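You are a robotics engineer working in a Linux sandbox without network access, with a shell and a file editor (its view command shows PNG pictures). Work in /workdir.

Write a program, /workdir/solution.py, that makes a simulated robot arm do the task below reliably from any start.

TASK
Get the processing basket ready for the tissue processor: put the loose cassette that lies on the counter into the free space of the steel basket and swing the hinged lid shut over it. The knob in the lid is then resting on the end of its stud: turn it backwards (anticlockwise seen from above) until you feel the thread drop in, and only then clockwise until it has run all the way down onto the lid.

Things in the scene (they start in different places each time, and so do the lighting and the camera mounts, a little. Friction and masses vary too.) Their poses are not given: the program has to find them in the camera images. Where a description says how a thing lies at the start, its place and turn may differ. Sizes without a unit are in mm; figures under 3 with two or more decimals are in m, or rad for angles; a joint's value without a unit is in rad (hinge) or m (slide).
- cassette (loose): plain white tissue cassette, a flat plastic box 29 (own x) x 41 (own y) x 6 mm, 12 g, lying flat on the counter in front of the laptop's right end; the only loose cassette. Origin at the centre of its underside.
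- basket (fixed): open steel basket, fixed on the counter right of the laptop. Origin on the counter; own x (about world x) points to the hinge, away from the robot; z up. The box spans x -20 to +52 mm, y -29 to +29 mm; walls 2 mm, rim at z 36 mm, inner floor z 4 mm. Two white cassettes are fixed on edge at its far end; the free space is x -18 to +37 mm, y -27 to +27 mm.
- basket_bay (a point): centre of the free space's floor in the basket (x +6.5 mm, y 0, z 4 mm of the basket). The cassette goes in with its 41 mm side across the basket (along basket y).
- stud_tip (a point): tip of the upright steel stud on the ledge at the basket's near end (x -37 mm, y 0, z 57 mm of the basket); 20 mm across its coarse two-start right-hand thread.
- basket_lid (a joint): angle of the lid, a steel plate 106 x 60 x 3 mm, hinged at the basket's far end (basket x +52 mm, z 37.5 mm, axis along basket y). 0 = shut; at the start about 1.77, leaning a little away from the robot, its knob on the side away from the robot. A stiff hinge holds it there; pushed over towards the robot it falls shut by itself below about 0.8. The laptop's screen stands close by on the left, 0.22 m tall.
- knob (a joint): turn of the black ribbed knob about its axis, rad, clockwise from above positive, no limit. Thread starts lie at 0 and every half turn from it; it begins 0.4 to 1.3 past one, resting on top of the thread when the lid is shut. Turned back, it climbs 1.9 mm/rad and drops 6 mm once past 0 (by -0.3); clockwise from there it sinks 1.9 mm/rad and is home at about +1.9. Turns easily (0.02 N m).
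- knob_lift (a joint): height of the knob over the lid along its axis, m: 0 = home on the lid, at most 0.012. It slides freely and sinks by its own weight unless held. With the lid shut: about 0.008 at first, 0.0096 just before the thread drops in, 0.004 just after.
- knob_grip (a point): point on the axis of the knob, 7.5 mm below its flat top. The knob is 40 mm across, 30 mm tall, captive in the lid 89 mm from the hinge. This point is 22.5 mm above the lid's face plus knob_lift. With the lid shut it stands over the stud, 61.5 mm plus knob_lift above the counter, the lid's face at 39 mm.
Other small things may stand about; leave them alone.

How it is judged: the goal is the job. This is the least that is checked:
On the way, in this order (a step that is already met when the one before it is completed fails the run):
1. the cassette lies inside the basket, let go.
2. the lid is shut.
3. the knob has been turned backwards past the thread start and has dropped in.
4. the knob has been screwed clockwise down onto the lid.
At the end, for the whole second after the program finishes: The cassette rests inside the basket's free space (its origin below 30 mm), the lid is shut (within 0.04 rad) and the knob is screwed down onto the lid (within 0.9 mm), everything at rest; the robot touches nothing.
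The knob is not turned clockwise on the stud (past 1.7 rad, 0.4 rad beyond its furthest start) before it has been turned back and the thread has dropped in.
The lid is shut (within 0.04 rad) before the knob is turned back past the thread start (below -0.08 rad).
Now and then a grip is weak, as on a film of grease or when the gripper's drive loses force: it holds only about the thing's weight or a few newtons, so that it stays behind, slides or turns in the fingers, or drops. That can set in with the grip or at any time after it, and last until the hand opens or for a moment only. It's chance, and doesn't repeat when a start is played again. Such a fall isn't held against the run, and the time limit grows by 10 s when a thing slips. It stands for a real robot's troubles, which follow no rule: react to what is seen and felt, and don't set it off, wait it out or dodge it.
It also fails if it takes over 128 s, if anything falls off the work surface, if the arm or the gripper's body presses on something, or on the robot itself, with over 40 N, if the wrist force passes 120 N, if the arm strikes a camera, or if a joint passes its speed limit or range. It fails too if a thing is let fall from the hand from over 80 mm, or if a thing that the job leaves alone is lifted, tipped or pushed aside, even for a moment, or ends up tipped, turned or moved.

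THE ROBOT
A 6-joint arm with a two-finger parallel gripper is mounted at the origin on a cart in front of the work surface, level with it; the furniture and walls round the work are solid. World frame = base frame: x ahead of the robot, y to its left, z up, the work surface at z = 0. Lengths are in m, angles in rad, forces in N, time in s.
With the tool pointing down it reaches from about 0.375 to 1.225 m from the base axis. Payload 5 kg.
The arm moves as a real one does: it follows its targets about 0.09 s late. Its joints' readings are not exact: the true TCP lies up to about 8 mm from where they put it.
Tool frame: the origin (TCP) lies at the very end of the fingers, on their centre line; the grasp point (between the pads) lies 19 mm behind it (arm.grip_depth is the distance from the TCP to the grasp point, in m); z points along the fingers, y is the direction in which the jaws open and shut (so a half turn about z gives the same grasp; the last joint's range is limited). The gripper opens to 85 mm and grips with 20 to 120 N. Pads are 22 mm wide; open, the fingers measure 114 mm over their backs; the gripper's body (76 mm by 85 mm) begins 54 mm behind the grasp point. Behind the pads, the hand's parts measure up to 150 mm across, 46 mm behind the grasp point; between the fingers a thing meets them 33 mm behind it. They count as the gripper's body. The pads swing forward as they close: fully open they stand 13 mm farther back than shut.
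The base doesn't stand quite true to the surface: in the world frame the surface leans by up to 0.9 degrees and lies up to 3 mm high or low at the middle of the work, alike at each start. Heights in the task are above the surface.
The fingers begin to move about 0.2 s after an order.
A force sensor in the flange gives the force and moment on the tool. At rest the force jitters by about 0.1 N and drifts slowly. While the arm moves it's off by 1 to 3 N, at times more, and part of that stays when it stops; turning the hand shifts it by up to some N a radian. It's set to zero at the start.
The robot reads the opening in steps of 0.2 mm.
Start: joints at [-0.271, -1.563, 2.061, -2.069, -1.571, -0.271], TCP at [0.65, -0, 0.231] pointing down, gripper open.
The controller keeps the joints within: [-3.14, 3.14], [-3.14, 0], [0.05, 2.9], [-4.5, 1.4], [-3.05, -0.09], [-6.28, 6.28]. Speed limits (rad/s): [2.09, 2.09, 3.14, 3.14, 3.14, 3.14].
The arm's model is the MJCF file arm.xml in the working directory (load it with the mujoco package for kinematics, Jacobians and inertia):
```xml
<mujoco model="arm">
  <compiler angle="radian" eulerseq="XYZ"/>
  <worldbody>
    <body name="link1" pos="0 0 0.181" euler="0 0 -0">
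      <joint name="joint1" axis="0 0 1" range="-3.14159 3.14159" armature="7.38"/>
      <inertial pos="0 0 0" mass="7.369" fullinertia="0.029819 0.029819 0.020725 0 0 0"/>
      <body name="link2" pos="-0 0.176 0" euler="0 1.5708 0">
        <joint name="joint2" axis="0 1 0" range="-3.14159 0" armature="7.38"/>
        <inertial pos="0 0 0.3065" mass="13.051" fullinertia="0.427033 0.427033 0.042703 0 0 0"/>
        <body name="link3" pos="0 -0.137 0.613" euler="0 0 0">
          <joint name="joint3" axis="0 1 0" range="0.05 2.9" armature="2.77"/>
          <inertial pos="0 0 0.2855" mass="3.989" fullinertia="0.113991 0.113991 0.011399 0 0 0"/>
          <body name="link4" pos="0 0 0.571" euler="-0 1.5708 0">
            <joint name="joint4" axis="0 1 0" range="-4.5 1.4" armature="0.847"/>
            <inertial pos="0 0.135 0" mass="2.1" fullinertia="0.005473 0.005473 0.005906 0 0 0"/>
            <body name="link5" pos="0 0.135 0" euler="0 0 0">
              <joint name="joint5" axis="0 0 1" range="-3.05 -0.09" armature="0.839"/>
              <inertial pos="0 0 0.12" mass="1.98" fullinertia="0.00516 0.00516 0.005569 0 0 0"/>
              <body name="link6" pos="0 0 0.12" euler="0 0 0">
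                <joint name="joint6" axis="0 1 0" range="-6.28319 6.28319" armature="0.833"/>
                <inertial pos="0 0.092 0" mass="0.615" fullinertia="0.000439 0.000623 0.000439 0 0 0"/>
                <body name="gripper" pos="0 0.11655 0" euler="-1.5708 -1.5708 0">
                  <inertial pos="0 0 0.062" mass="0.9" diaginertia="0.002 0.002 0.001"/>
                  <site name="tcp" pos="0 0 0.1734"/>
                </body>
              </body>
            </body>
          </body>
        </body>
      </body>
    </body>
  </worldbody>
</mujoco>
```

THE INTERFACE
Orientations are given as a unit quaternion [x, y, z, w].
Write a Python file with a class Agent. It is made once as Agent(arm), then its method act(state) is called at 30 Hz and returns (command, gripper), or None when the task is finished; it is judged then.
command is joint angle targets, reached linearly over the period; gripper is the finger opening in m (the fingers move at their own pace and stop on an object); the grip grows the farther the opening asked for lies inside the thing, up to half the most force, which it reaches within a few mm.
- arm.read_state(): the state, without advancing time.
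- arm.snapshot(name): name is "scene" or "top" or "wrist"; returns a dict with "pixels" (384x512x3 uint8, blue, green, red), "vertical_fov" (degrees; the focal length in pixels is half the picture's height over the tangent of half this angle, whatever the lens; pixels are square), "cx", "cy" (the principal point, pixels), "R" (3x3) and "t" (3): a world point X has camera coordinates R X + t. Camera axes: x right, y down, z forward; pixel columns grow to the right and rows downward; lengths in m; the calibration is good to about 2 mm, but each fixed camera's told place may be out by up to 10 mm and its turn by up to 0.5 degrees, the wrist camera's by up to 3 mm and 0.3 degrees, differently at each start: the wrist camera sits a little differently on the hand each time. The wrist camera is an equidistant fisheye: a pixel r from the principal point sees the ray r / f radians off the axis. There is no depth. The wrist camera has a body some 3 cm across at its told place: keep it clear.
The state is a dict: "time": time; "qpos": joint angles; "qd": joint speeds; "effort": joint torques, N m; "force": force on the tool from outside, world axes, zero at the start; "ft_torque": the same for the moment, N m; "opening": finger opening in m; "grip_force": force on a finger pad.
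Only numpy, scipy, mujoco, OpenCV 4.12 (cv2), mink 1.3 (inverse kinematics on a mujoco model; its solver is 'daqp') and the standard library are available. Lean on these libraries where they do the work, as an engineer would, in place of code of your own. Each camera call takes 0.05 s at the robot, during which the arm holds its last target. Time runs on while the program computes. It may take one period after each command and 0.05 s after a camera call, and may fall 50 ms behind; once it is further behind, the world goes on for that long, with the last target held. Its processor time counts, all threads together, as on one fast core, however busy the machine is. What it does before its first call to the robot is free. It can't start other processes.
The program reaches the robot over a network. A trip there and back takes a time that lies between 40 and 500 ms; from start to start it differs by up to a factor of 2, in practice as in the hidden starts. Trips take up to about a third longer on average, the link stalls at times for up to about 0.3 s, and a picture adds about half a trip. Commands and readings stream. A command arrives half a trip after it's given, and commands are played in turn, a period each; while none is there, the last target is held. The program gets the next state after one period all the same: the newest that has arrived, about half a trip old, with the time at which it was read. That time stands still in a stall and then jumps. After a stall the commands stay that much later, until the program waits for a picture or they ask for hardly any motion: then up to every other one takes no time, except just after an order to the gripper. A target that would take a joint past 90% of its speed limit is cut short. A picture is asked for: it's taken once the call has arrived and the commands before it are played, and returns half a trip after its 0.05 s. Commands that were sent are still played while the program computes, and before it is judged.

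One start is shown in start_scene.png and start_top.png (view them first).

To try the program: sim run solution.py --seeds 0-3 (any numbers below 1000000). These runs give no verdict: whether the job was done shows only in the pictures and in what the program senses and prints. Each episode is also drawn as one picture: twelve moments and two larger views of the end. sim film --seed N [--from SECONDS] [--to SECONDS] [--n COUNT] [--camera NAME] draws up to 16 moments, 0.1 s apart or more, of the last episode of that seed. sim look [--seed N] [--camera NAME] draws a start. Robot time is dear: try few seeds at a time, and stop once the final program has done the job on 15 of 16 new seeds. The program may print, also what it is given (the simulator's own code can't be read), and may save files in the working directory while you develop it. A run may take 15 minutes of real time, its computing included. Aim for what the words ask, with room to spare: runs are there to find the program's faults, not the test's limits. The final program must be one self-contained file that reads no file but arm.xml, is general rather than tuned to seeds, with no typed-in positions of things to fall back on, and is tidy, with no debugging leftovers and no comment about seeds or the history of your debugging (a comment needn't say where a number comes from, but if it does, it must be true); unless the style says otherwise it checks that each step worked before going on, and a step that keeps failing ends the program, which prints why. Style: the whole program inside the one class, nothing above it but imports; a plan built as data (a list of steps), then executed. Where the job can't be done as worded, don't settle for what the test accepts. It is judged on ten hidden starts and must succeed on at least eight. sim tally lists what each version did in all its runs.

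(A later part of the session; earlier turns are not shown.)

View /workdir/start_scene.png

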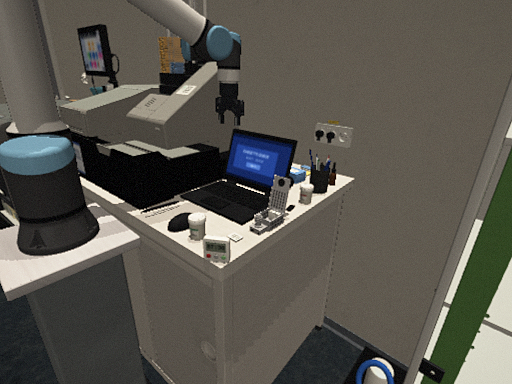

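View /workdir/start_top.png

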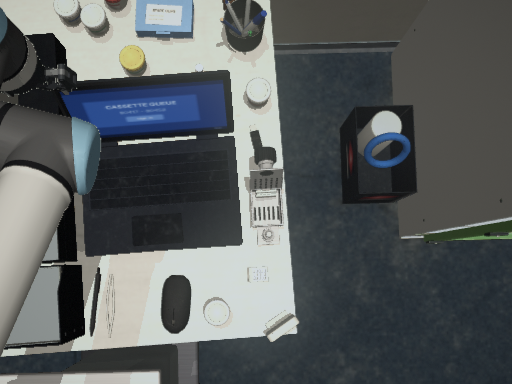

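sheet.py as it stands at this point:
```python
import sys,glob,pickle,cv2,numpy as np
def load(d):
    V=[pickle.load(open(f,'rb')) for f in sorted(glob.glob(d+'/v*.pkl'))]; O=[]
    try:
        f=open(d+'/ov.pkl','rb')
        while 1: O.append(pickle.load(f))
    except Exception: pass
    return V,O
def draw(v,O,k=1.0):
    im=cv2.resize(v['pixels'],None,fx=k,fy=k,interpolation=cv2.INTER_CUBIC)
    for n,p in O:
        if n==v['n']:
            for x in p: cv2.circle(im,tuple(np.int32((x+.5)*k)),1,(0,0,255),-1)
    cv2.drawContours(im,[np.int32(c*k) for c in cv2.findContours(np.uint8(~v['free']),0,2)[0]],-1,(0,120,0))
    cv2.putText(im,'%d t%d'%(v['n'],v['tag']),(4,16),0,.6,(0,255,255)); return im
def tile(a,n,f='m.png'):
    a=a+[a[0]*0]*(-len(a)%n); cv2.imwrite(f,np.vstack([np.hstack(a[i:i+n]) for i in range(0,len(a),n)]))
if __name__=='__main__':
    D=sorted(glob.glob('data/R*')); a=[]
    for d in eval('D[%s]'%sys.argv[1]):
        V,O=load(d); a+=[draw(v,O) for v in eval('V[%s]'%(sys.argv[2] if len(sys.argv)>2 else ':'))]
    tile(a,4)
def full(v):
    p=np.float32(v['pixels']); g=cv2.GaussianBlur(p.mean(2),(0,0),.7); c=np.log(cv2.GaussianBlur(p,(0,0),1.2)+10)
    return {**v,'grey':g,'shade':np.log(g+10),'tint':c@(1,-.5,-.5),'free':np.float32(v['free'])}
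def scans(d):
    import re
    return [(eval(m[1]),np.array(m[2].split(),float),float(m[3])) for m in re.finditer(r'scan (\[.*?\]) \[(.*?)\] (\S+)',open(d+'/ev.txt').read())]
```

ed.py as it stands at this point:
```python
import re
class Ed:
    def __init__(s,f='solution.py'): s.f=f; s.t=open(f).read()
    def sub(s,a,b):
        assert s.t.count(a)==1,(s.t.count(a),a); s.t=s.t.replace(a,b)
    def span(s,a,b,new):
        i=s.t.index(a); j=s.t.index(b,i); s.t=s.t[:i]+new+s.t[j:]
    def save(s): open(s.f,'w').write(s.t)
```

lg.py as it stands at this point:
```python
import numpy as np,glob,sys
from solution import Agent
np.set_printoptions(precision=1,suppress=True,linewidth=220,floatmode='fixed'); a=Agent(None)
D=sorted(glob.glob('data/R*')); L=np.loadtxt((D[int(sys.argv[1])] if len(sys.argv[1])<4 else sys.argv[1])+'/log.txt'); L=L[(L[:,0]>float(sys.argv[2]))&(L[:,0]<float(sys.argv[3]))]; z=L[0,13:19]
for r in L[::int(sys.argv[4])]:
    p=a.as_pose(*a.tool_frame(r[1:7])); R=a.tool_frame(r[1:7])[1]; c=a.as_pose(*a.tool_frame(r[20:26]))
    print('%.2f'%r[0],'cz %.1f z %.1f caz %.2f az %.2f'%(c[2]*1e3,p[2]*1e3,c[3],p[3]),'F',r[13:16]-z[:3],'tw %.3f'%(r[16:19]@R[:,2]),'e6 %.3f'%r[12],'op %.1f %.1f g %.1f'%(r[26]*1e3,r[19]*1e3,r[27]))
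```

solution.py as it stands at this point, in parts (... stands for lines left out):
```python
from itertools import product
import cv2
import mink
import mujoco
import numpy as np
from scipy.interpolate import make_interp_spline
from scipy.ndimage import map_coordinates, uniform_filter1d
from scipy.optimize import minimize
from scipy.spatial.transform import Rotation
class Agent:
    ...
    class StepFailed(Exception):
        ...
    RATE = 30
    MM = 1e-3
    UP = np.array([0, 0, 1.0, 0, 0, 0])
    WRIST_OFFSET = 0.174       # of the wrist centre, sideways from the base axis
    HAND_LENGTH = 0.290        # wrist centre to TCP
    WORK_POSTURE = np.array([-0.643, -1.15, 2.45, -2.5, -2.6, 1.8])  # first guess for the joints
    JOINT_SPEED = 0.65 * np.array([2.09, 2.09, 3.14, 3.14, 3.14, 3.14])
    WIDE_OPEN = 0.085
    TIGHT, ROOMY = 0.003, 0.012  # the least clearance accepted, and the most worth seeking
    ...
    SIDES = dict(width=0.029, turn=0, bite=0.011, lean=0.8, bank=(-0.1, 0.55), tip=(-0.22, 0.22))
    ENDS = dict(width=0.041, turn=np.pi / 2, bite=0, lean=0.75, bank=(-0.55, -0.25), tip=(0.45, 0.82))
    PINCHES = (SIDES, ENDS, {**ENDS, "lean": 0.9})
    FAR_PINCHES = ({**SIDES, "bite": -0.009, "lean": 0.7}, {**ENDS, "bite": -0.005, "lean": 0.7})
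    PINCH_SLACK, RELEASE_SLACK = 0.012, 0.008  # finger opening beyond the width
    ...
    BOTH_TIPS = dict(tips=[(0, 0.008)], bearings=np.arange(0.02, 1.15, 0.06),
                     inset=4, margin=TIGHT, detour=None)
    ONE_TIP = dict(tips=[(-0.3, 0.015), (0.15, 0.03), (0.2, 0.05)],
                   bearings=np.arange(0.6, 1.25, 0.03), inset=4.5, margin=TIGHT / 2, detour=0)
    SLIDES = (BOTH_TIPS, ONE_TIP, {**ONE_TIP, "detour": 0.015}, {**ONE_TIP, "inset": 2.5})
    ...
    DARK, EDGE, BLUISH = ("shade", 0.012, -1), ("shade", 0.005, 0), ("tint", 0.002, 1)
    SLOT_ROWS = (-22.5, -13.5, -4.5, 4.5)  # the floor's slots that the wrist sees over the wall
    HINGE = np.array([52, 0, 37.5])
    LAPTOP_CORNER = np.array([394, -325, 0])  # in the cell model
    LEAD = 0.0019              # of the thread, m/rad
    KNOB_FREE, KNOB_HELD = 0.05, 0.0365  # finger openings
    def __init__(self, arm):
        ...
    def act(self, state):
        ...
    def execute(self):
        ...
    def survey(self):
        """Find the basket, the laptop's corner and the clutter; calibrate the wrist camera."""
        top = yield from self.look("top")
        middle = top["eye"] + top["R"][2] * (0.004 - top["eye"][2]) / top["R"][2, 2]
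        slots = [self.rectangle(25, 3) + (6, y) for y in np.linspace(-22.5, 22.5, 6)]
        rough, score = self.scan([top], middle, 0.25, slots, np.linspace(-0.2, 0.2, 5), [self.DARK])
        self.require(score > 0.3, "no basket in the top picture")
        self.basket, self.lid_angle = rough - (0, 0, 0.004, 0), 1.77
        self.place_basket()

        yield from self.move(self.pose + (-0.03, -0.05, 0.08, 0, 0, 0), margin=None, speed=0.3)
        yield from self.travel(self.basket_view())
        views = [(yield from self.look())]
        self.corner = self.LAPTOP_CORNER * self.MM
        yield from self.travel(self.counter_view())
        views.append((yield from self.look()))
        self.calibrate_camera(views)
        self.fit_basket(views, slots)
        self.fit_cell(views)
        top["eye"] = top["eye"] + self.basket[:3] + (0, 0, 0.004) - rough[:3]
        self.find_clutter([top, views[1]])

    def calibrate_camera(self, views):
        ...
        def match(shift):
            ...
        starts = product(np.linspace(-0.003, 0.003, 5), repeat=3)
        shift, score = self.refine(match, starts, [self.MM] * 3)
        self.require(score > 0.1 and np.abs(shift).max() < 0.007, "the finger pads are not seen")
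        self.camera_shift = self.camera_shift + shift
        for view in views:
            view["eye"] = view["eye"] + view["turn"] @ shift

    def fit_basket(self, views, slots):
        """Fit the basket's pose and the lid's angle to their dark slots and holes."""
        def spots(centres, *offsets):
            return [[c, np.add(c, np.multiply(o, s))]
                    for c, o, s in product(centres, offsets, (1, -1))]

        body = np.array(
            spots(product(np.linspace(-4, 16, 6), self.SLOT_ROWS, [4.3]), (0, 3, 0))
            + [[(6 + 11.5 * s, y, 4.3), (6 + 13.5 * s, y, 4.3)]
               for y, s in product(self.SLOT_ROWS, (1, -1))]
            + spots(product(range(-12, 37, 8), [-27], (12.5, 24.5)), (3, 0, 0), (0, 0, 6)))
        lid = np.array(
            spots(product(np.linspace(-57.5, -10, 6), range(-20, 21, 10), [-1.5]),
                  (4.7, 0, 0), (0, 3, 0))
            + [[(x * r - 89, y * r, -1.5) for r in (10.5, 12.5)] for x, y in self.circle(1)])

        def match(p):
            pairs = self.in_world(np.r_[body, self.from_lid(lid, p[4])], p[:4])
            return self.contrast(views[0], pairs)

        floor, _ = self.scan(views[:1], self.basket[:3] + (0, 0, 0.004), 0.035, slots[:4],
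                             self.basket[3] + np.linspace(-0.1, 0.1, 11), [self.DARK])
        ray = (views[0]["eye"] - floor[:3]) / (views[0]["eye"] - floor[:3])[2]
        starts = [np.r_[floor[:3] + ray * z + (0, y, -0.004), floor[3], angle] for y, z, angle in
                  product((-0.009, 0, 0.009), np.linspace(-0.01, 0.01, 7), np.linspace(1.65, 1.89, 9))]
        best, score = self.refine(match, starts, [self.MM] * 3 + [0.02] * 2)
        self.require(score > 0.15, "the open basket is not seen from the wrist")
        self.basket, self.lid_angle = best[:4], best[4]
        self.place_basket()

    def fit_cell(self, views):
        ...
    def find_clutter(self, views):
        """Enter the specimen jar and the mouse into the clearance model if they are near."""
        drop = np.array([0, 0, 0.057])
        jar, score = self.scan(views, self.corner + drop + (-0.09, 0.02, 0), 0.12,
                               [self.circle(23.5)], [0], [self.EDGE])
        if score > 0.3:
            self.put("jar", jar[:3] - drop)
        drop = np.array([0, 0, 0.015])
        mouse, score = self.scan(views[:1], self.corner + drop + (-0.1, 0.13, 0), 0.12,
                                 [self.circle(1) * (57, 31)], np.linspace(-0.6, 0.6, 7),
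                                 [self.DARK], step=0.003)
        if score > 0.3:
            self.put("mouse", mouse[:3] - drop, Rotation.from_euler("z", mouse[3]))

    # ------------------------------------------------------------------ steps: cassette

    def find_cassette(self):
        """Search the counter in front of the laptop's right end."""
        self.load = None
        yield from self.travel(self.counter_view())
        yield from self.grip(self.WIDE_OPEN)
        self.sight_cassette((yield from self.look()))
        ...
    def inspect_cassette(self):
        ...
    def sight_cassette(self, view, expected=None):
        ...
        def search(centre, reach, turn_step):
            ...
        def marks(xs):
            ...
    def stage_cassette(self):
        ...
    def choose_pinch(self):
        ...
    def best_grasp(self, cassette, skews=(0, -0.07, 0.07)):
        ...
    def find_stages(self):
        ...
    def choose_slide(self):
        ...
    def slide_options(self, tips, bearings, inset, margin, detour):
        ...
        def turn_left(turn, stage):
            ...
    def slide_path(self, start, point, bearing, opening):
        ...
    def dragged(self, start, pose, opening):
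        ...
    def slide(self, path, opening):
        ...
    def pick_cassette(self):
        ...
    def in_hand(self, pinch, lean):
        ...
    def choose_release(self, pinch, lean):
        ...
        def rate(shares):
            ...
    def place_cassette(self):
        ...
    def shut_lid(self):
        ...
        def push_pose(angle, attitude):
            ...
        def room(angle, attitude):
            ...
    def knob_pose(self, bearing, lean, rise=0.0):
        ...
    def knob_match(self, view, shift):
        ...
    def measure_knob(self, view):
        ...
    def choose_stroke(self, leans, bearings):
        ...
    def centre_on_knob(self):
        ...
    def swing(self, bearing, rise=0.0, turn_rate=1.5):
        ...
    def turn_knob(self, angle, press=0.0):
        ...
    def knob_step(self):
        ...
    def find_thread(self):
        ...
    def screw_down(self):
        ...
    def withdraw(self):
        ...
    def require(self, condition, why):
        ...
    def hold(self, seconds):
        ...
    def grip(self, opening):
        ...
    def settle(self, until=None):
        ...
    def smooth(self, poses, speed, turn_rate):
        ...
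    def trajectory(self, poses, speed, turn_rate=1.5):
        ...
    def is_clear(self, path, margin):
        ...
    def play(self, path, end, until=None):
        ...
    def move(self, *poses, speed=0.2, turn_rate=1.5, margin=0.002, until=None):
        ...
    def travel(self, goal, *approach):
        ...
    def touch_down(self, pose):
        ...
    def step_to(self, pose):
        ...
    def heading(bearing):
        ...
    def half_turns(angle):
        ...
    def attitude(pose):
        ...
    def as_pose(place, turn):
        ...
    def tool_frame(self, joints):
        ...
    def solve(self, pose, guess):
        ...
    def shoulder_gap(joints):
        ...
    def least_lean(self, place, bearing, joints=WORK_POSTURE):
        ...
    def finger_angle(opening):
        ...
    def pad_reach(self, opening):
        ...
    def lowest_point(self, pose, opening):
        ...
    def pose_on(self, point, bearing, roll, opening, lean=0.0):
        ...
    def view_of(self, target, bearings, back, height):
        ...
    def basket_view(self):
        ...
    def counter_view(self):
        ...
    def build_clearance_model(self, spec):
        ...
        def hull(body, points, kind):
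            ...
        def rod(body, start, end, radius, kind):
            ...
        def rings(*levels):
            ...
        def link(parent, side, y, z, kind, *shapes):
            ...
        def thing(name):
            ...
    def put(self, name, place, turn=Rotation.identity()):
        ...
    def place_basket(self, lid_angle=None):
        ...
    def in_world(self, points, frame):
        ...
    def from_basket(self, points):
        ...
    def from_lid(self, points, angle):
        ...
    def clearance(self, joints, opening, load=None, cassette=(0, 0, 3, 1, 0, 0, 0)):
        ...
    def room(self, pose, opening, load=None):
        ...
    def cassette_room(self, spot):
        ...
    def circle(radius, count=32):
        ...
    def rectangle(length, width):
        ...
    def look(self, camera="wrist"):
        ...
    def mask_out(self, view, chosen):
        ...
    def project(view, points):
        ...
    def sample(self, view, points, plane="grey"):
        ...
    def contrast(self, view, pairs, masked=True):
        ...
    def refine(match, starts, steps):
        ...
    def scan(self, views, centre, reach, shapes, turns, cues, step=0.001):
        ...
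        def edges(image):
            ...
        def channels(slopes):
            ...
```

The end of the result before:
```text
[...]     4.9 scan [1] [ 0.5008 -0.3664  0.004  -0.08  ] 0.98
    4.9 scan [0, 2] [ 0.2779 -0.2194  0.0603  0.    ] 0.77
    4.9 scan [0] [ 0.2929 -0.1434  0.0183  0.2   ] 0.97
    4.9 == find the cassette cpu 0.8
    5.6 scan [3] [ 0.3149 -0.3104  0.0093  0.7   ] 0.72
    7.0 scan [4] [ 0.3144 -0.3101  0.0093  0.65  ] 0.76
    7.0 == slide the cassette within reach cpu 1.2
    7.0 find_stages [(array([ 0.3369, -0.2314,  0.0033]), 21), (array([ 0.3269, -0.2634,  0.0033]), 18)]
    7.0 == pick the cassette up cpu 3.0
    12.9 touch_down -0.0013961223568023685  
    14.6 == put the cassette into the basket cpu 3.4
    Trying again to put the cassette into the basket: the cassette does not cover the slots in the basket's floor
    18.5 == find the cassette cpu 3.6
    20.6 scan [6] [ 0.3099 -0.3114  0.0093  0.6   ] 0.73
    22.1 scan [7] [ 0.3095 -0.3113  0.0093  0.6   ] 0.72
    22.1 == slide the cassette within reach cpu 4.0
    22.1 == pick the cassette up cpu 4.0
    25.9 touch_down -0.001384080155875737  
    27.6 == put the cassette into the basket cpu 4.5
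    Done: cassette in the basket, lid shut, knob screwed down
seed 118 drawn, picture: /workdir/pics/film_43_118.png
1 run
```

```bash
cd /workdir && cat > c6.py <<'E'
from sheet import *
from solution import *
import re
np.set_printoptions(precision=2,suppress=True,linewidth=250)
slots=[Agent.rectangle(25,3)+(6,y) for y in np.linspace(-22.5,22.5,6)]; seen=set(); ims=[]
for d in sorted(glob.glob('data/R*')):
    V,O=load(d)
    if len(V)<3 or 'st' not in V[1]: continue
    r=scans(d)[0][1]; key=tuple(r.round(3))
    if key in seen: continue
    seen.add(key); V=[full(v) for v in V[:3]]
    a=Agent(None); a.state=V[2]['st']; a.basket=r-(0,0,.004,0); a.lid_angle=1.77; a.corner=a.LAPTOP_CORNER/1e3; S=[]
    def rf(*x): q=Agent.refine(*x); S.append(q[1]); return q
    def sc(*x,**k): q=Agent.scan(a,*x,**k); S.append(q[1]); return q
    a.refine=rf; a.scan=sc
    try:
        a.calibrate_camera(V[1:]); a.fit_basket(V[1:],slots); a.fit_cell(V[1:]); V[0]['eye']=V[0]['eye']+a.basket[:3]+(0,0,.004)-r[:3]; a.find_clutter([V[0],V[2]])
    except a.StepFailed as e: print(e)
    t=re.search(r'touch_down (\S+)',open(d+'/ev.txt').read())
    print(d[-4:],a.camera_shift*1e3,a.basket*[1e3,1e3,1e3,1],'%.2f'%a.lid_angle,a.corner*1e3,np.array(S),t and '%.1f'%(float(t[1])*1e3))
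    if d[-4:] in('6b32','e511'): ims.append(draw({**V[1],'free':V[1]['free']>0},O,3)[150:950,100:1000])
tile(ims,2)
E
python c6.py
```

View /workdir/m.png

```text
5492 [-0.12 -1.06  3.64] [ 438.9  -381.63    3.13    0.01] 1.72 [ 392.56 -328.72    3.13] [0.51 0.96 0.5  0.66 0.84 0.98] None
5495 [ 2.42 -1.29  1.65] [ 450.85 -380.62    3.89   -0.09] 1.77 [ 391.54 -328.49    3.89] [0.31 0.96 0.52 0.38 0.87 0.96] None
5542 [-1.16 -0.94  0.41] [ 500.78 -377.85    3.17   -0.08] 1.77 [ 392.94 -327.51    3.17] [0.37 0.98 0.47 0.56 0.72 0.93] None
6296 [-0.05 -0.2   3.31] [ 477.83 -374.42    2.45   -0.06] 1.74 [ 392.63 -327.8     2.45] [0.41 0.98 0.43 0.63 0.58 0.97] None
6368 [-2.05 -1.77  1.57] [ 490.41 -376.37    2.6    -0.05] 1.72 [ 392.68 -328.38    2.6 ] [0.41 0.98 0.42 0.59 0.55 0.96] None
7480 [0.83 0.04 3.06] [ 415.76 -382.02    3.57    0.04] 1.80 [ 391.76 -328.6     3.57] [0.58 0.98 0.54 0.73 0.83 0.89] None
5600 [ 0.01 -2.08  3.43] [ 494.78 -381.53    3.41    0.05] 1.79 [ 390.97 -328.75    3.41] [0.43 0.98 0.36 0.47 0.77 0.9 ] None
7146 [0.48 0.95 1.23] [ 502.08 -380.82    2.66   -0.07] 1.77 [ 392.82 -327.33    2.66] [0.21 0.97 0.54 0.53 0.83 0.98] None
8160 [ 2.41 -1.85  2.  ] [ 441.06 -379.14    2.62   -0.1 ] 1.73 [ 391.67 -328.62    2.62] [0.57 0.97 0.51 0.72 0.8  0.94] None
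4146 [-0.02 -2.39  1.55] [ 469.19 -378.31    3.24    0.07] 1.77 [ 392.91 -328.27    3.24] [0.39 0.97 0.38 0.6  0.61 0.96] None
994a [ 2.36 -0.32  3.31] [ 405.23 -383.44    2.96    0.03] 1.79 [ 391.64 -329.27    2.96] [0.58 0.98 0.53 0.69 0.83 0.93] -1.1
5d3f [-2.43  0.81  1.07] [ 393.5  -382.96    3.03    0.03] 1.78 [ 391.47 -329.26    3.03] [0.52 0.98 0.44 0.68 0.81 0.96] -0.9
aa17 [1.44 0.9  2.57] [ 444.31 -384.36    3.99   -0.03] 1.71 [ 392.33 -329.08    3.99] [0.44 0.98 0.42 0.64 0.7  0.95] -1.5
1bae [ 0.32 -2.46  3.87] [ 495.98 -373.8     4.02   -0.05] 1.72 [ 390.92 -328.45    4.02] [0.26 0.98 0.49 0.51 0.82 0.97] -1.2
11d6 [-0.68 -0.25  1.69] [ 479.36 -377.45    3.08   -0.06] 1.77 [ 392.72 -328.65    3.08] [0.61 0.98 0.46 0.63 0.83 0.98] -1.0
cfe7 [ 0.22 -0.18  2.19] [ 503.08 -378.84    2.39    0.  ] 1.78 [ 391.89 -327.98    2.39] [0.38 0.99 0.4  0.55 0.55 0.93] -0.3
31a9 [ 0.94 -0.14  2.91] [ 477.25 -383.15    3.28   -0.03] 1.75 [ 392.58 -329.08    3.28] [0.28 0.97 0.52 0.57 0.41 0.96] -0.8
e511 [ 0.32 -2.4   1.7 ] [ 464.65 -379.51    3.89    0.07] 1.74 [ 392.55 -329.14    3.89] [0.43 0.96 0.56 0.39 0.75 0.96] -1.3
6b32 [ 0.43 -2.32  0.68] [ 483.76 -379.36    7.     -0.04] 1.75 [ 394.23 -328.54    7.  ] [0.48 0.98 0.51 0.55 0.8  0.95] None
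6aea [-0.46  0.09  1.23] [ 499.52 -373.86    3.35   -0.07] 1.76 [ 392.86 -327.39    3.35] [0.3  0.98 0.51 0.52 0.77 0.97] -1.4
```

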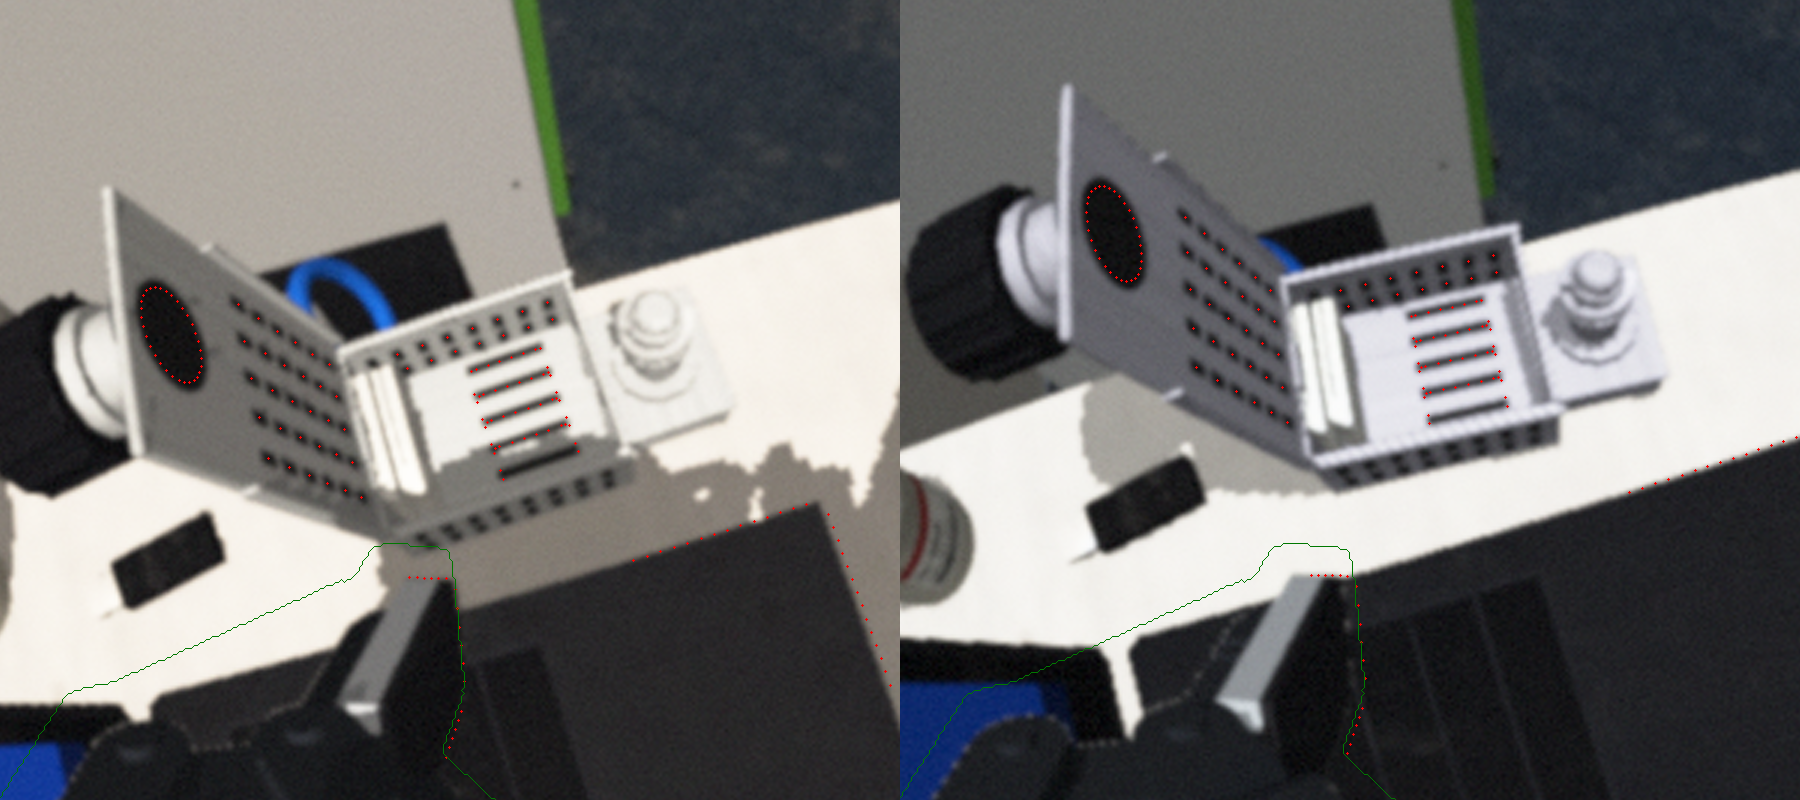

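```bash
cd /workdir && cat > p.py <<'E'
from ed import Ed
e=Ed()
e.span("        def match(p):\n            pairs = self.in_world(np.r_[body","        self.place_basket()\n\n    def fit_cell",'''        floor, _ = self.scan([view], self.basket[:3] + (0, 0, 0.004), 0.035, slots[:4],
                             self.basket[3] + np.linspace(-0.1, 0.1, 11), [self.DARK])
        ray = view["eye"] - floor[:3] - (0, 0, 0.035)

        def frame(x, y, z, turn):  # height counts along the line of sight, where it shows least
            return floor + (x, y, -0.004, turn) + np.r_[ray * z / ray[2], 0]

        def match(p):
            return self.contrast(view, self.in_world(np.r_[body, self.from_lid(lid, p[4])], frame(*p[:4])))

        fits = [self.refine(match, product([0], (-0.009, 0, 0.009), [z], [0], np.linspace(1.65, 1.89, 9)),
                            [self.MM, self.MM, 2 * self.MM, 0.02, 0.02])
                for z in np.linspace(-0.008, 0.008, 5)]
        best, score = max(fits, key=lambda fit: fit[1])
        self.require(score > 0.15, "the open basket is not seen from the wrist")
        self.basket, self.lid_angle = frame(*best[:4]), best[4]
''')
e.sub("def fit_basket(self, views, slots)","def fit_basket(self, view, slots)"); e.sub("self.fit_basket(views, slots)","self.fit_basket(views[0], slots)")
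e.span("        drop = np.array([0, 0, 0.057])","    # ------------------------------------------------------------------ steps: cassette",'''        drop = np.array([0, 0, 0.015])
        mouse, score = self.scan(views[:1], self.corner + drop + (-0.1, 0.13, 0), 0.12,
                                 [self.circle(1) * (57, 31)], np.linspace(-0.6, 0.6, 7),
                                 [self.DARK], step=0.003)
        if score > 0.5:
            self.put("mouse", mouse[:3] - drop, Rotation.from_euler("z", mouse[3]))
            for view in views:
                self.mask_out(view, self.model.geom_bodyid == self.model.body("mouse").id)
        drop = np.array([0, 0, 0.057])
        jar, score = self.scan(views, self.corner + drop + (-0.09, 0.02, 0), 0.12,
                               [self.circle(23.5)], [0], [self.EDGE])
        if score > 0.33:
            self.put("jar", jar[:3] - drop)

''')
e.save()
e=Ed('c6.py'); e.sub("a.fit_basket(V[1:]","a.fit_basket(V[1]"); e.sub("q=Agent.refine(*x); S.append(q[1])","q=Agent.refine(*x); S.extend([q[0][2]*1e3,q[1]] if len(q[0])==5 else [q[1]])"); e.save()
E
python p.py; time python c6.py
```

```text
5492 [-0.12 -1.06  3.64] [ 438.91 -381.65    3.08    0.01] 1.72 [ 392.55 -328.73    3.08] [0.51 0.96 3.08 0.5  3.11 0.5  3.09 0.5  3.48 0.5  3.26 0.5  0.66 0.98 0.84] None
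5495 [ 2.42 -1.29  1.65] [ 450.95 -381.05    3.06   -0.09] 1.78 [ 391.63 -328.71    3.06] [0.31 0.96 3.14 0.52 3.17 0.52 3.06 0.52 3.06 0.52 3.24 0.52 0.39 0.96 0.85] None
5542 [-1.16 -0.94  0.41] [ 500.78 -377.88    3.13   -0.08] 1.77 [ 392.93 -327.52    3.13] [0.37 0.98 3.14 0.47 3.13 0.47 3.11 0.47 3.24 0.47 3.14 0.47 0.56 0.93 0.72] None
6296 [-0.05 -0.2   3.31] [ 477.84 -374.37    2.56   -0.06] 1.74 [ 392.64 -327.77    2.56] [0.41 0.98 2.56 0.43 2.52 0.43 1.86 0.43 2.55 0.43 2.51 0.43 0.63 0.97 0.59] None
6368 [-2.05 -1.77  1.57] [ 490.41 -376.38    2.57   -0.05] 1.72 [ 392.68 -328.37    2.57] [0.41 0.98 2.58 0.42 2.52 0.42 1.88 0.42 2.57 0.42 2.55 0.42 0.6  0.96 0.55] None
7480 [0.83 0.04 3.06] [ 415.8  -382.24    3.14    0.04] 1.80 [ 391.73 -328.74    3.14] [0.58 0.98 3.04 0.54 3.16 0.54 3.14 0.54 3.12 0.54 3.18 0.54 0.73 0.89 0.75] None
5600 [ 0.01 -2.08  3.43] [ 494.83 -381.73    2.88    0.05] 1.79 [ 390.94 -328.89    2.88] [0.43 0.98 2.88 0.36 2.84 0.36 2.85 0.36 2.93 0.36 2.88 0.36 0.47 0.9  0.75] None
7146 [0.48 0.95 1.23] [ 502.08 -380.83    2.64   -0.07] 1.77 [ 392.82 -327.35    2.64] [0.21 0.97 2.71 0.54 2.69 0.54 2.69 0.54 2.3  0.54 2.64 0.54 0.53 0.98 0.83] None
8160 [ 2.41 -1.85  2.  ] [ 441.06 -379.15    2.61   -0.1 ] 1.73 [ 391.67 -328.62    2.61] [0.57 0.97 2.61 0.51 2.72 0.51 2.23 0.51 2.65 0.51 2.68 0.51 0.72 0.94 0.8 ] None
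4146 [-0.02 -2.39  1.55] [ 469.19 -378.31    3.26    0.07] 1.77 [ 392.9  -328.26    3.26] [0.39 0.97 5.94 0.31 3.26 0.38 3.21 0.38 3.34 0.38 3.31 0.38 0.6  0.96 0.61] None
994a [ 2.36 -0.32  3.31] [ 405.21 -383.37    3.07    0.03] 1.79 [ 391.5  -329.22    3.07] [0.58 0.98 3.07 0.53 2.99 0.53 2.66 0.53 3.02 0.53 3.09 0.53 0.69 0.92 0.84] -1.1
5d3f [-2.43  0.81  1.07] [ 393.49 -382.94    3.04    0.03] 1.78 [ 391.47 -329.26    3.04] [0.52 0.98 3.03 0.44 3.1  0.44 3.05 0.44 3.04 0.44 3.02 0.44 0.68 0.96 0.81] -0.9
aa17 [1.44 0.9  2.57] [ 444.31 -384.35    4.     -0.03] 1.71 [ 392.33 -329.08    4.  ] [0.44 0.98 4.03 0.42 4.08 0.42 4.   0.42 3.98 0.42 4.07 0.42 0.64 0.95 0.7 ] -1.5
1bae [ 0.32 -2.46  3.87] [ 496.02 -374.      3.58   -0.05] 1.72 [ 390.99 -328.55    3.58] [0.26 0.98 3.62 0.49 3.61 0.49 3.51 0.49 3.58 0.49 3.65 0.49 0.51 0.97 0.82] -1.2
11d6 [-0.68 -0.25  1.69] [ 479.35 -377.44    3.08   -0.06] 1.77 [ 392.73 -328.65    3.08] [0.61 0.98 3.07 0.46 3.08 0.46 3.08 0.46 3.07 0.46 3.01 0.46 0.63 0.98 0.83] -1.0
cfe7 [ 0.22 -0.18  2.19] [ 503.09 -378.87    2.33    0.  ] 1.78 [ 391.92 -327.98    2.33] [0.38 0.99 2.34 0.4  2.26 0.4  1.94 0.4  2.35 0.4  2.33 0.4  0.55 0.93 0.55] -0.3
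31a9 [ 0.94 -0.14  2.91] [ 477.24 -383.16    3.27   -0.03] 1.75 [ 392.58 -329.08    3.27] [0.28 0.97 3.26 0.52 3.27 0.52 3.24 0.52 3.29 0.52 3.27 0.52 0.57 0.96 0.26] -0.8
e511 [ 0.32 -2.4   1.7 ] [ 464.67 -379.51    3.87    0.07] 1.74 [ 392.52 -329.18    3.87] [ 0.43  0.96 -3.72  0.36  3.89  0.56  3.85  0.56  3.87  0.56  3.84  0.56  0.39  0.96  0.75] -1.3
6b32 [ 0.43 -2.32  0.68] [ 483.75 -379.35    7.03   -0.04] 1.75 [ 394.23 -328.53    7.03] [0.48 0.98 7.05 0.51 7.09 0.51 7.03 0.51 7.06 0.51 7.04 0.51 0.55 0.95 0.8 ] None
6aea [-0.46  0.09  1.23] [ 499.53 -373.88    3.31   -0.07] 1.77 [ 393.24 -327.45    3.31] [0.3  0.98 3.27 0.51 3.42 0.51 3.06 0.51 3.28 0.51 3.31 0.51 0.53 0.97 0.78] -1.4

real	0m6.018s
user	0m6.459s
sys	0m0.181s
```

```bash
cd /workdir && python - <<'E'
from sheet import *
from solution import *
np.set_printoptions(precision=2,suppress=True,linewidth=250); ims=[]
for d in sorted(glob.glob('data/R*'))[-5:]:
    V,O=load(d)
    for v in V[1:5]: print(d[-4:],v['focal'],v['centre'],v['tcp']*1e3,(v['eye']-v['tcp'])@v['turn']*1e3,np.abs(v['st']['qd']).max().round(3),v['st']['opening'],Rotation.from_matrix(v['R']@v['turn']).as_euler('xyz',True))
    if d[-4:] in('6b32','11d6'): ims+=[draw(v,O,3)[550:950,350:1250] for v in V[1:3]]
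tile(ims,2)
E
python lg.py -2 12 15.5 8
```

View /workdir/m.png

```text
cfe7 329.217296084903 (257.90224552889316, 188.87999453301725) [ 485.77 -267.59  139.99] [  72.01   -7.71 -142.87] 0.002 0.085045 [  0.01  16.57 -89.99]
cfe7 329.217296084903 (257.90224552889316, 188.87999453301725) [ 378.2  -274.02  119.98] [  72.11   -7.7  -143.  ] 0.002 0.085045 [  0.01  16.56 -89.98]
cfe7 329.217296084903 (257.90224552889316, 188.87999453301725) [ 378.23 -274.03  120.01] [  72.26   -7.89 -140.72] 0.001 0.085045 [  0.    16.56 -90.  ]
cfe7 329.217296084903 (257.90224552889316, 188.87999453301725) [ 390.09 -275.58   57.38] [  72.43   -7.8  -140.91] 0.001 0.085045 [  0.04  16.55 -89.99]
31a9 329.217296084903 (257.90224552889316, 188.87999453301725) [ 450.09 -286.02  139.99] [  72.03   -7.71 -142.92] 0.001 0.085045 [  0.02  16.57 -89.97]
31a9 329.217296084903 (257.90224552889316, 188.87999453301725) [ 378.23 -274.02  120.01] [  72.03   -7.71 -142.9 ] 0.002 0.085045 [  0.01  16.56 -89.99]
31a9 329.217296084903 (257.90224552889316, 188.87999453301725) [ 378.22 -274.02  120.  ] [  72.99   -7.85 -140.02] 0.002 0.085045 [  0.    16.56 -90.  ]
31a9 329.217296084903 (257.90224552889316, 188.87999453301725) [ 353.48 -285.03   78.22] [  72.97   -7.8  -139.98] 0.002 0.085045 [  0.02  16.56 -89.99]
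e511 329.217296084903 (257.90224552889316, 188.87999453301725) [ 435.79 -294.83  140.  ] [  72.01   -7.7  -142.89] 0.003 0.085045 [  0.02  16.57 -89.98]
e511 329.217296084903 (257.90224552889316, 188.87999453301725) [ 378.22 -274.02  119.99] [  72.06   -7.71 -142.93] 0.002 0.085045 [  0.01  16.56 -89.98]
e511 329.217296084903 (257.90224552889316, 188.87999453301725) [ 378.21 -274.01  119.98] [  72.37  -10.12 -141.24] 0.001 0.085045 [ -0.    16.56 -90.  ]
e511 329.217296084903 (257.90224552889316, 188.87999453301725) [ 370.4  -306.91   58.86] [  72.48  -10.02 -141.33] 0.002 0.085045 [  0.04  16.57 -89.98]
6b32 329.217296084903 (257.90224552889316, 188.87999453301725) [ 468.59 -283.91  139.99] [  72.05   -7.71 -142.98] 0.001 0.085045 [  0.02  16.58 -89.96]
6b32 329.217296084903 (257.90224552889316, 188.87999453301725) [ 378.22 -274.03  120.  ] [  72.19   -7.72 -143.13] 0.003 0.085045 [  0.01  16.56 -89.97]
6b32 329.217296084903 (257.90224552889316, 188.87999453301725) [ 378.23 -274.03  120.01] [  72.46  -10.02 -142.24] 0.001 0.085045 [  0.    16.56 -90.  ]
6b32 329.217296084903 (257.90224552889316, 188.87999453301725) [ 319.49 -285.44   62.07] [  72.45  -10.   -142.21] 0.003 0.085045 [  0.02  16.56 -89.98]
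6aea 329.217296084903 (257.90224552889316, 188.87999453301725) [ 478.41 -273.9   139.99] [  72.02   -7.7  -142.92] 0.002 0.085045 [  0.02  16.58 -89.97]
6aea 329.217296084903 (257.90224552889316, 188.87999453301725) [ 378.2  -274.02  119.99] [  72.08   -7.71 -142.97] 0.001 0.085045 [  0.01  16.56 -89.99]
6aea 329.217296084903 (257.90224552889316, 188.87999453301725) [ 378.23 -274.03  120.  ] [  71.57   -7.61 -141.68] 0.002 0.085045 [  0.    16.56 -90.  ]
6aea 329.217296084903 (257.90224552889316, 188.87999453301725) [ 362.59 -256.52   58.34] [  71.59   -7.55 -141.68] 0.003 0.085045 [  0.02  16.56 -89.99]
12.01 cz 23.5 z 24.6 caz 0.68 az 0.68 F [0.0 0.0 0.0] tw 0.008 e6 0.003 op 8.0 7.9 g 0.0
12.28 cz 23.0 z 24.0 caz 0.68 az 0.68 F [-0.2 -0.2 -0.2] tw -0.001 e6 -0.004 op 8.0 7.9 g 0.0
12.55 cz 22.5 z 23.5 caz 0.68 az 0.68 F [-0.1 -0.6 -0.1] tw -0.017 e6 0.008 op 8.0 7.9 g 0.0
12.81 cz 21.9 z 22.9 caz 0.68 az 0.68 F [-0.1 -0.7  0.2] tw -0.021 e6 -0.006 op 8.0 7.9 g 0.0
13.07 cz 21.4 z 22.5 caz 0.68 az 0.68 F [-0.8 -0.3  0.4] tw -0.014 e6 -0.004 op 8.0 7.9 g 0.0
13.35 cz 20.9 z 22.0 caz 0.68 az 0.68 F [-0.6 -0.3  1.0] tw -0.011 e6 -0.002 op 8.0 7.9 g 0.0
13.62 cz 20.6 z 21.3 caz 0.68 az 0.68 F [-0.8  0.1  0.4] tw -0.016 e6 -0.014 op 8.0 7.9 g 0.0
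13.86 cz 20.6 z 20.8 caz 0.68 az 0.68 F [-0.8  0.3  0.7] tw -0.007 e6 0.022 op 8.0 7.9 g 0.0
14.15 cz 20.6 z 20.6 caz 0.68 az 0.68 F [-0.6 -0.2  0.8] tw -0.014 e6 0.002 op 8.0 7.9 g 0.0
14.42 cz 20.6 z 20.6 caz 0.68 az 0.68 F [-0.3 -0.4  0.7] tw -0.011 e6 0.003 op 8.0 7.9 g 0.0
14.65 cz 23.5 z 20.6 caz 0.68 az 0.68 F [-0.8 -0.1  0.7] tw -0.006 e6 -0.004 op 8.0 7.9 g 0.0
14.94 cz 57.5 z 20.6 caz 0.71 az 0.68 F [-0.8 -0.4  0.8] tw -0.004 e6 0.002 op 8.0 7.9 g 0.0
15.22 cz 101.2 z 26.3 caz 0.77 az 0.68 F [-1.9 -0.1 -0.5] tw 0.003 e6 -2.620 op 8.0 7.9 g 0.0
15.45 cz 126.6 z 57.1 caz 0.80 az 0.71 F [-2.7  0.4  0.2] tw 0.004 e6 -0.093 op 8.0 7.9 g 0.0
```

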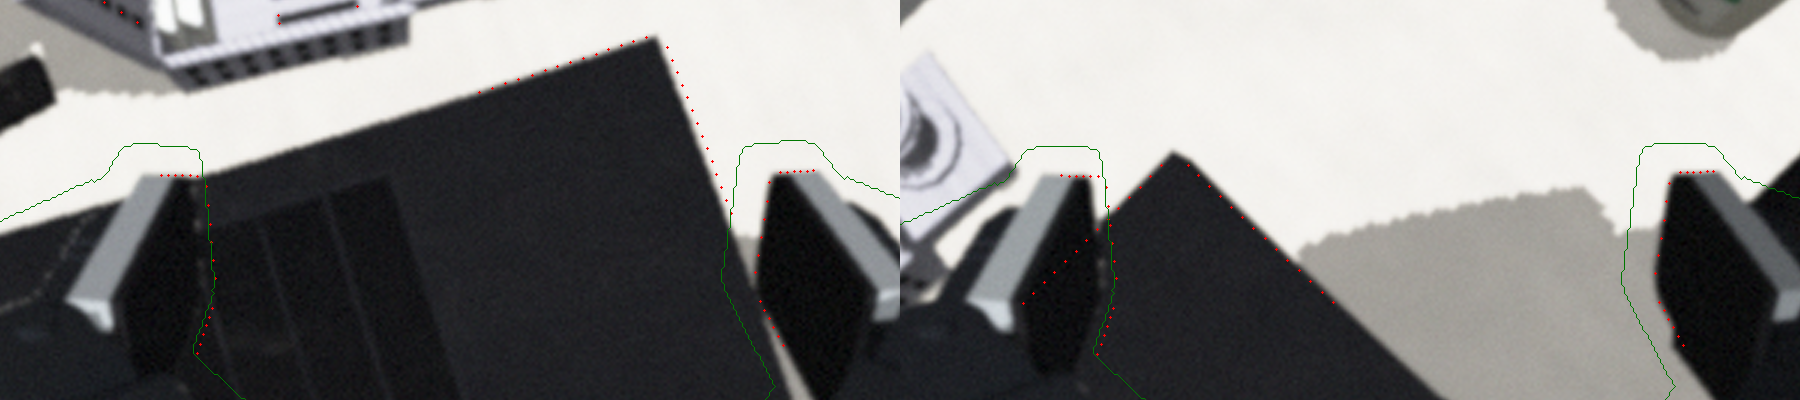

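```bash
cd /workdir && cat > c7.py <<'E'
from sheet import *
from solution import *
np.set_printoptions(precision=0,suppress=True,linewidth=250)
seen=set(); P=[];Q=[]
for d in sorted(glob.glob('data/R*')):
    V,O=load(d)
    if len(V)<3 or 'st' not in V[1]: continue
    key=tuple(scans(d)[0][1].round(3))
    if key in seen: continue
    seen.add(key); V=[full(v) for v in V[:3]]; a=Agent(None); a.state=V[2]['st']; a.calibrate_camera(V[1:]); tip=a.pad_reach(.085)*1e3
    f=lambda v,p:a.sample(v,v['tcp']+np.array(p)*1e-3@v['turn'].T)[0].mean(1)
    p=np.array([[f(v,[[(11,s*(42.5+t),tip-z) for z in range(4,28,2)] for t in np.arange(-2,10.1,.5)]) for s in (1,-1)] for v in V[1:]]); P.append(p)
    Q.append([[f(v,[[(11,s*(42.5+t),tip-z) for t in (4,5,6)] for z in np.arange(-2,45,1.)]) for s in (1,-1)] for v in V[1:]])
    g=np.diff(p.mean(0))[:,:12].clip(0)**2; print(d[-4:],['%.2f'%x for x in (g@np.arange(-1.75,4,.5))/g.sum(1)],p[:,:,13].ravel())
print(np.arange(-2,10.1,.5)*10); print(np.mean(P,(0,1))); print(np.mean(Q,(0,1)))
E
python c7.py
```

```text
5492 ['1.32', '0.99'] [175. 176.  87. 175.]
5495 ['1.35', '1.15'] [ 89.  81.  81. 108.]
5542 ['0.88', '0.60'] [153. 140. 130. 161.]
6296 ['1.10', '0.97'] [160. 159. 140. 152.]
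6368 ['0.95', '1.05'] [164. 163. 157. 169.]
7480 ['1.15', '1.16'] [156. 156.  94. 152.]
5600 ['1.27', '0.99'] [152. 152. 140. 144.]
7146 ['0.25', '0.18'] [186. 159. 145. 170.]
8160 ['1.14', '1.20'] [98. 96. 98. 97.]
4146 ['1.51', '1.08'] [164. 157. 157. 157.]
994a ['1.21', '0.97'] [177. 176. 104. 175.]
5d3f ['1.15', '1.06'] [177. 176. 141. 138.]
aa17 ['1.40', '0.98'] [124. 136.  97. 100.]
1bae ['1.24', '1.19'] [179. 176. 141. 173.]
11d6 ['1.16', '0.92'] [154. 156. 157. 158.]
cfe7 ['1.05', '0.86'] [155. 154. 146. 156.]
31a9 ['1.35', '1.01'] [215. 215. 195. 197.]
e511 ['1.42', '1.34'] [117. 119.  96. 136.]
6b32 ['1.51', '3.50'] [150. 138.  99. 142.]
6aea ['1.00', '0.98'] [156. 154. 107. 170.]
[-20. -15. -10.  -5.   0.   5.  10.  15.  20.  25.  30.  35.  40.  45.  50.  55.  60.  65.  70.  75.  80.  85.  90.  95. 100.]
[[ 32.  28.  27.  29.  36.  50.  74. 103. 125. 136. 140. 141. 141. 140. 140. 138. 133. 124. 114. 109. 112. 121. 133. 145. 153.]
 [ 41.  34.  30.  32.  39.  57.  89. 120. 139. 145. 147. 149. 150. 152. 151. 146. 134. 115. 100.  93.  92.  95.  99. 107. 117.]]
[[203. 201. 199. 195. 185. 169. 156. 151. 150. 150. 150. 150. 149. 148. 147. 142. 136. 131. 129. 128. 128. 127. 127. 127. 127. 127. 127. 127. 127. 127. 127. 127. 127. 127. 127. 127. 127. 130. 132. 111.  69.  40.  31.  29.  29.  29.  29.]
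 [184. 181. 178. 175. 170. 162. 157. 155. 155. 155. 156. 156. 156. 155. 154. 150. 144. 140. 138. 137. 136. 136. 136. 137. 136. 136. 136. 136. 136. 136. 136. 136. 135. 135. 135. 135. 135. 136. 132. 104.  65.  44.  37.  33.  31.  31.  32.]]
```

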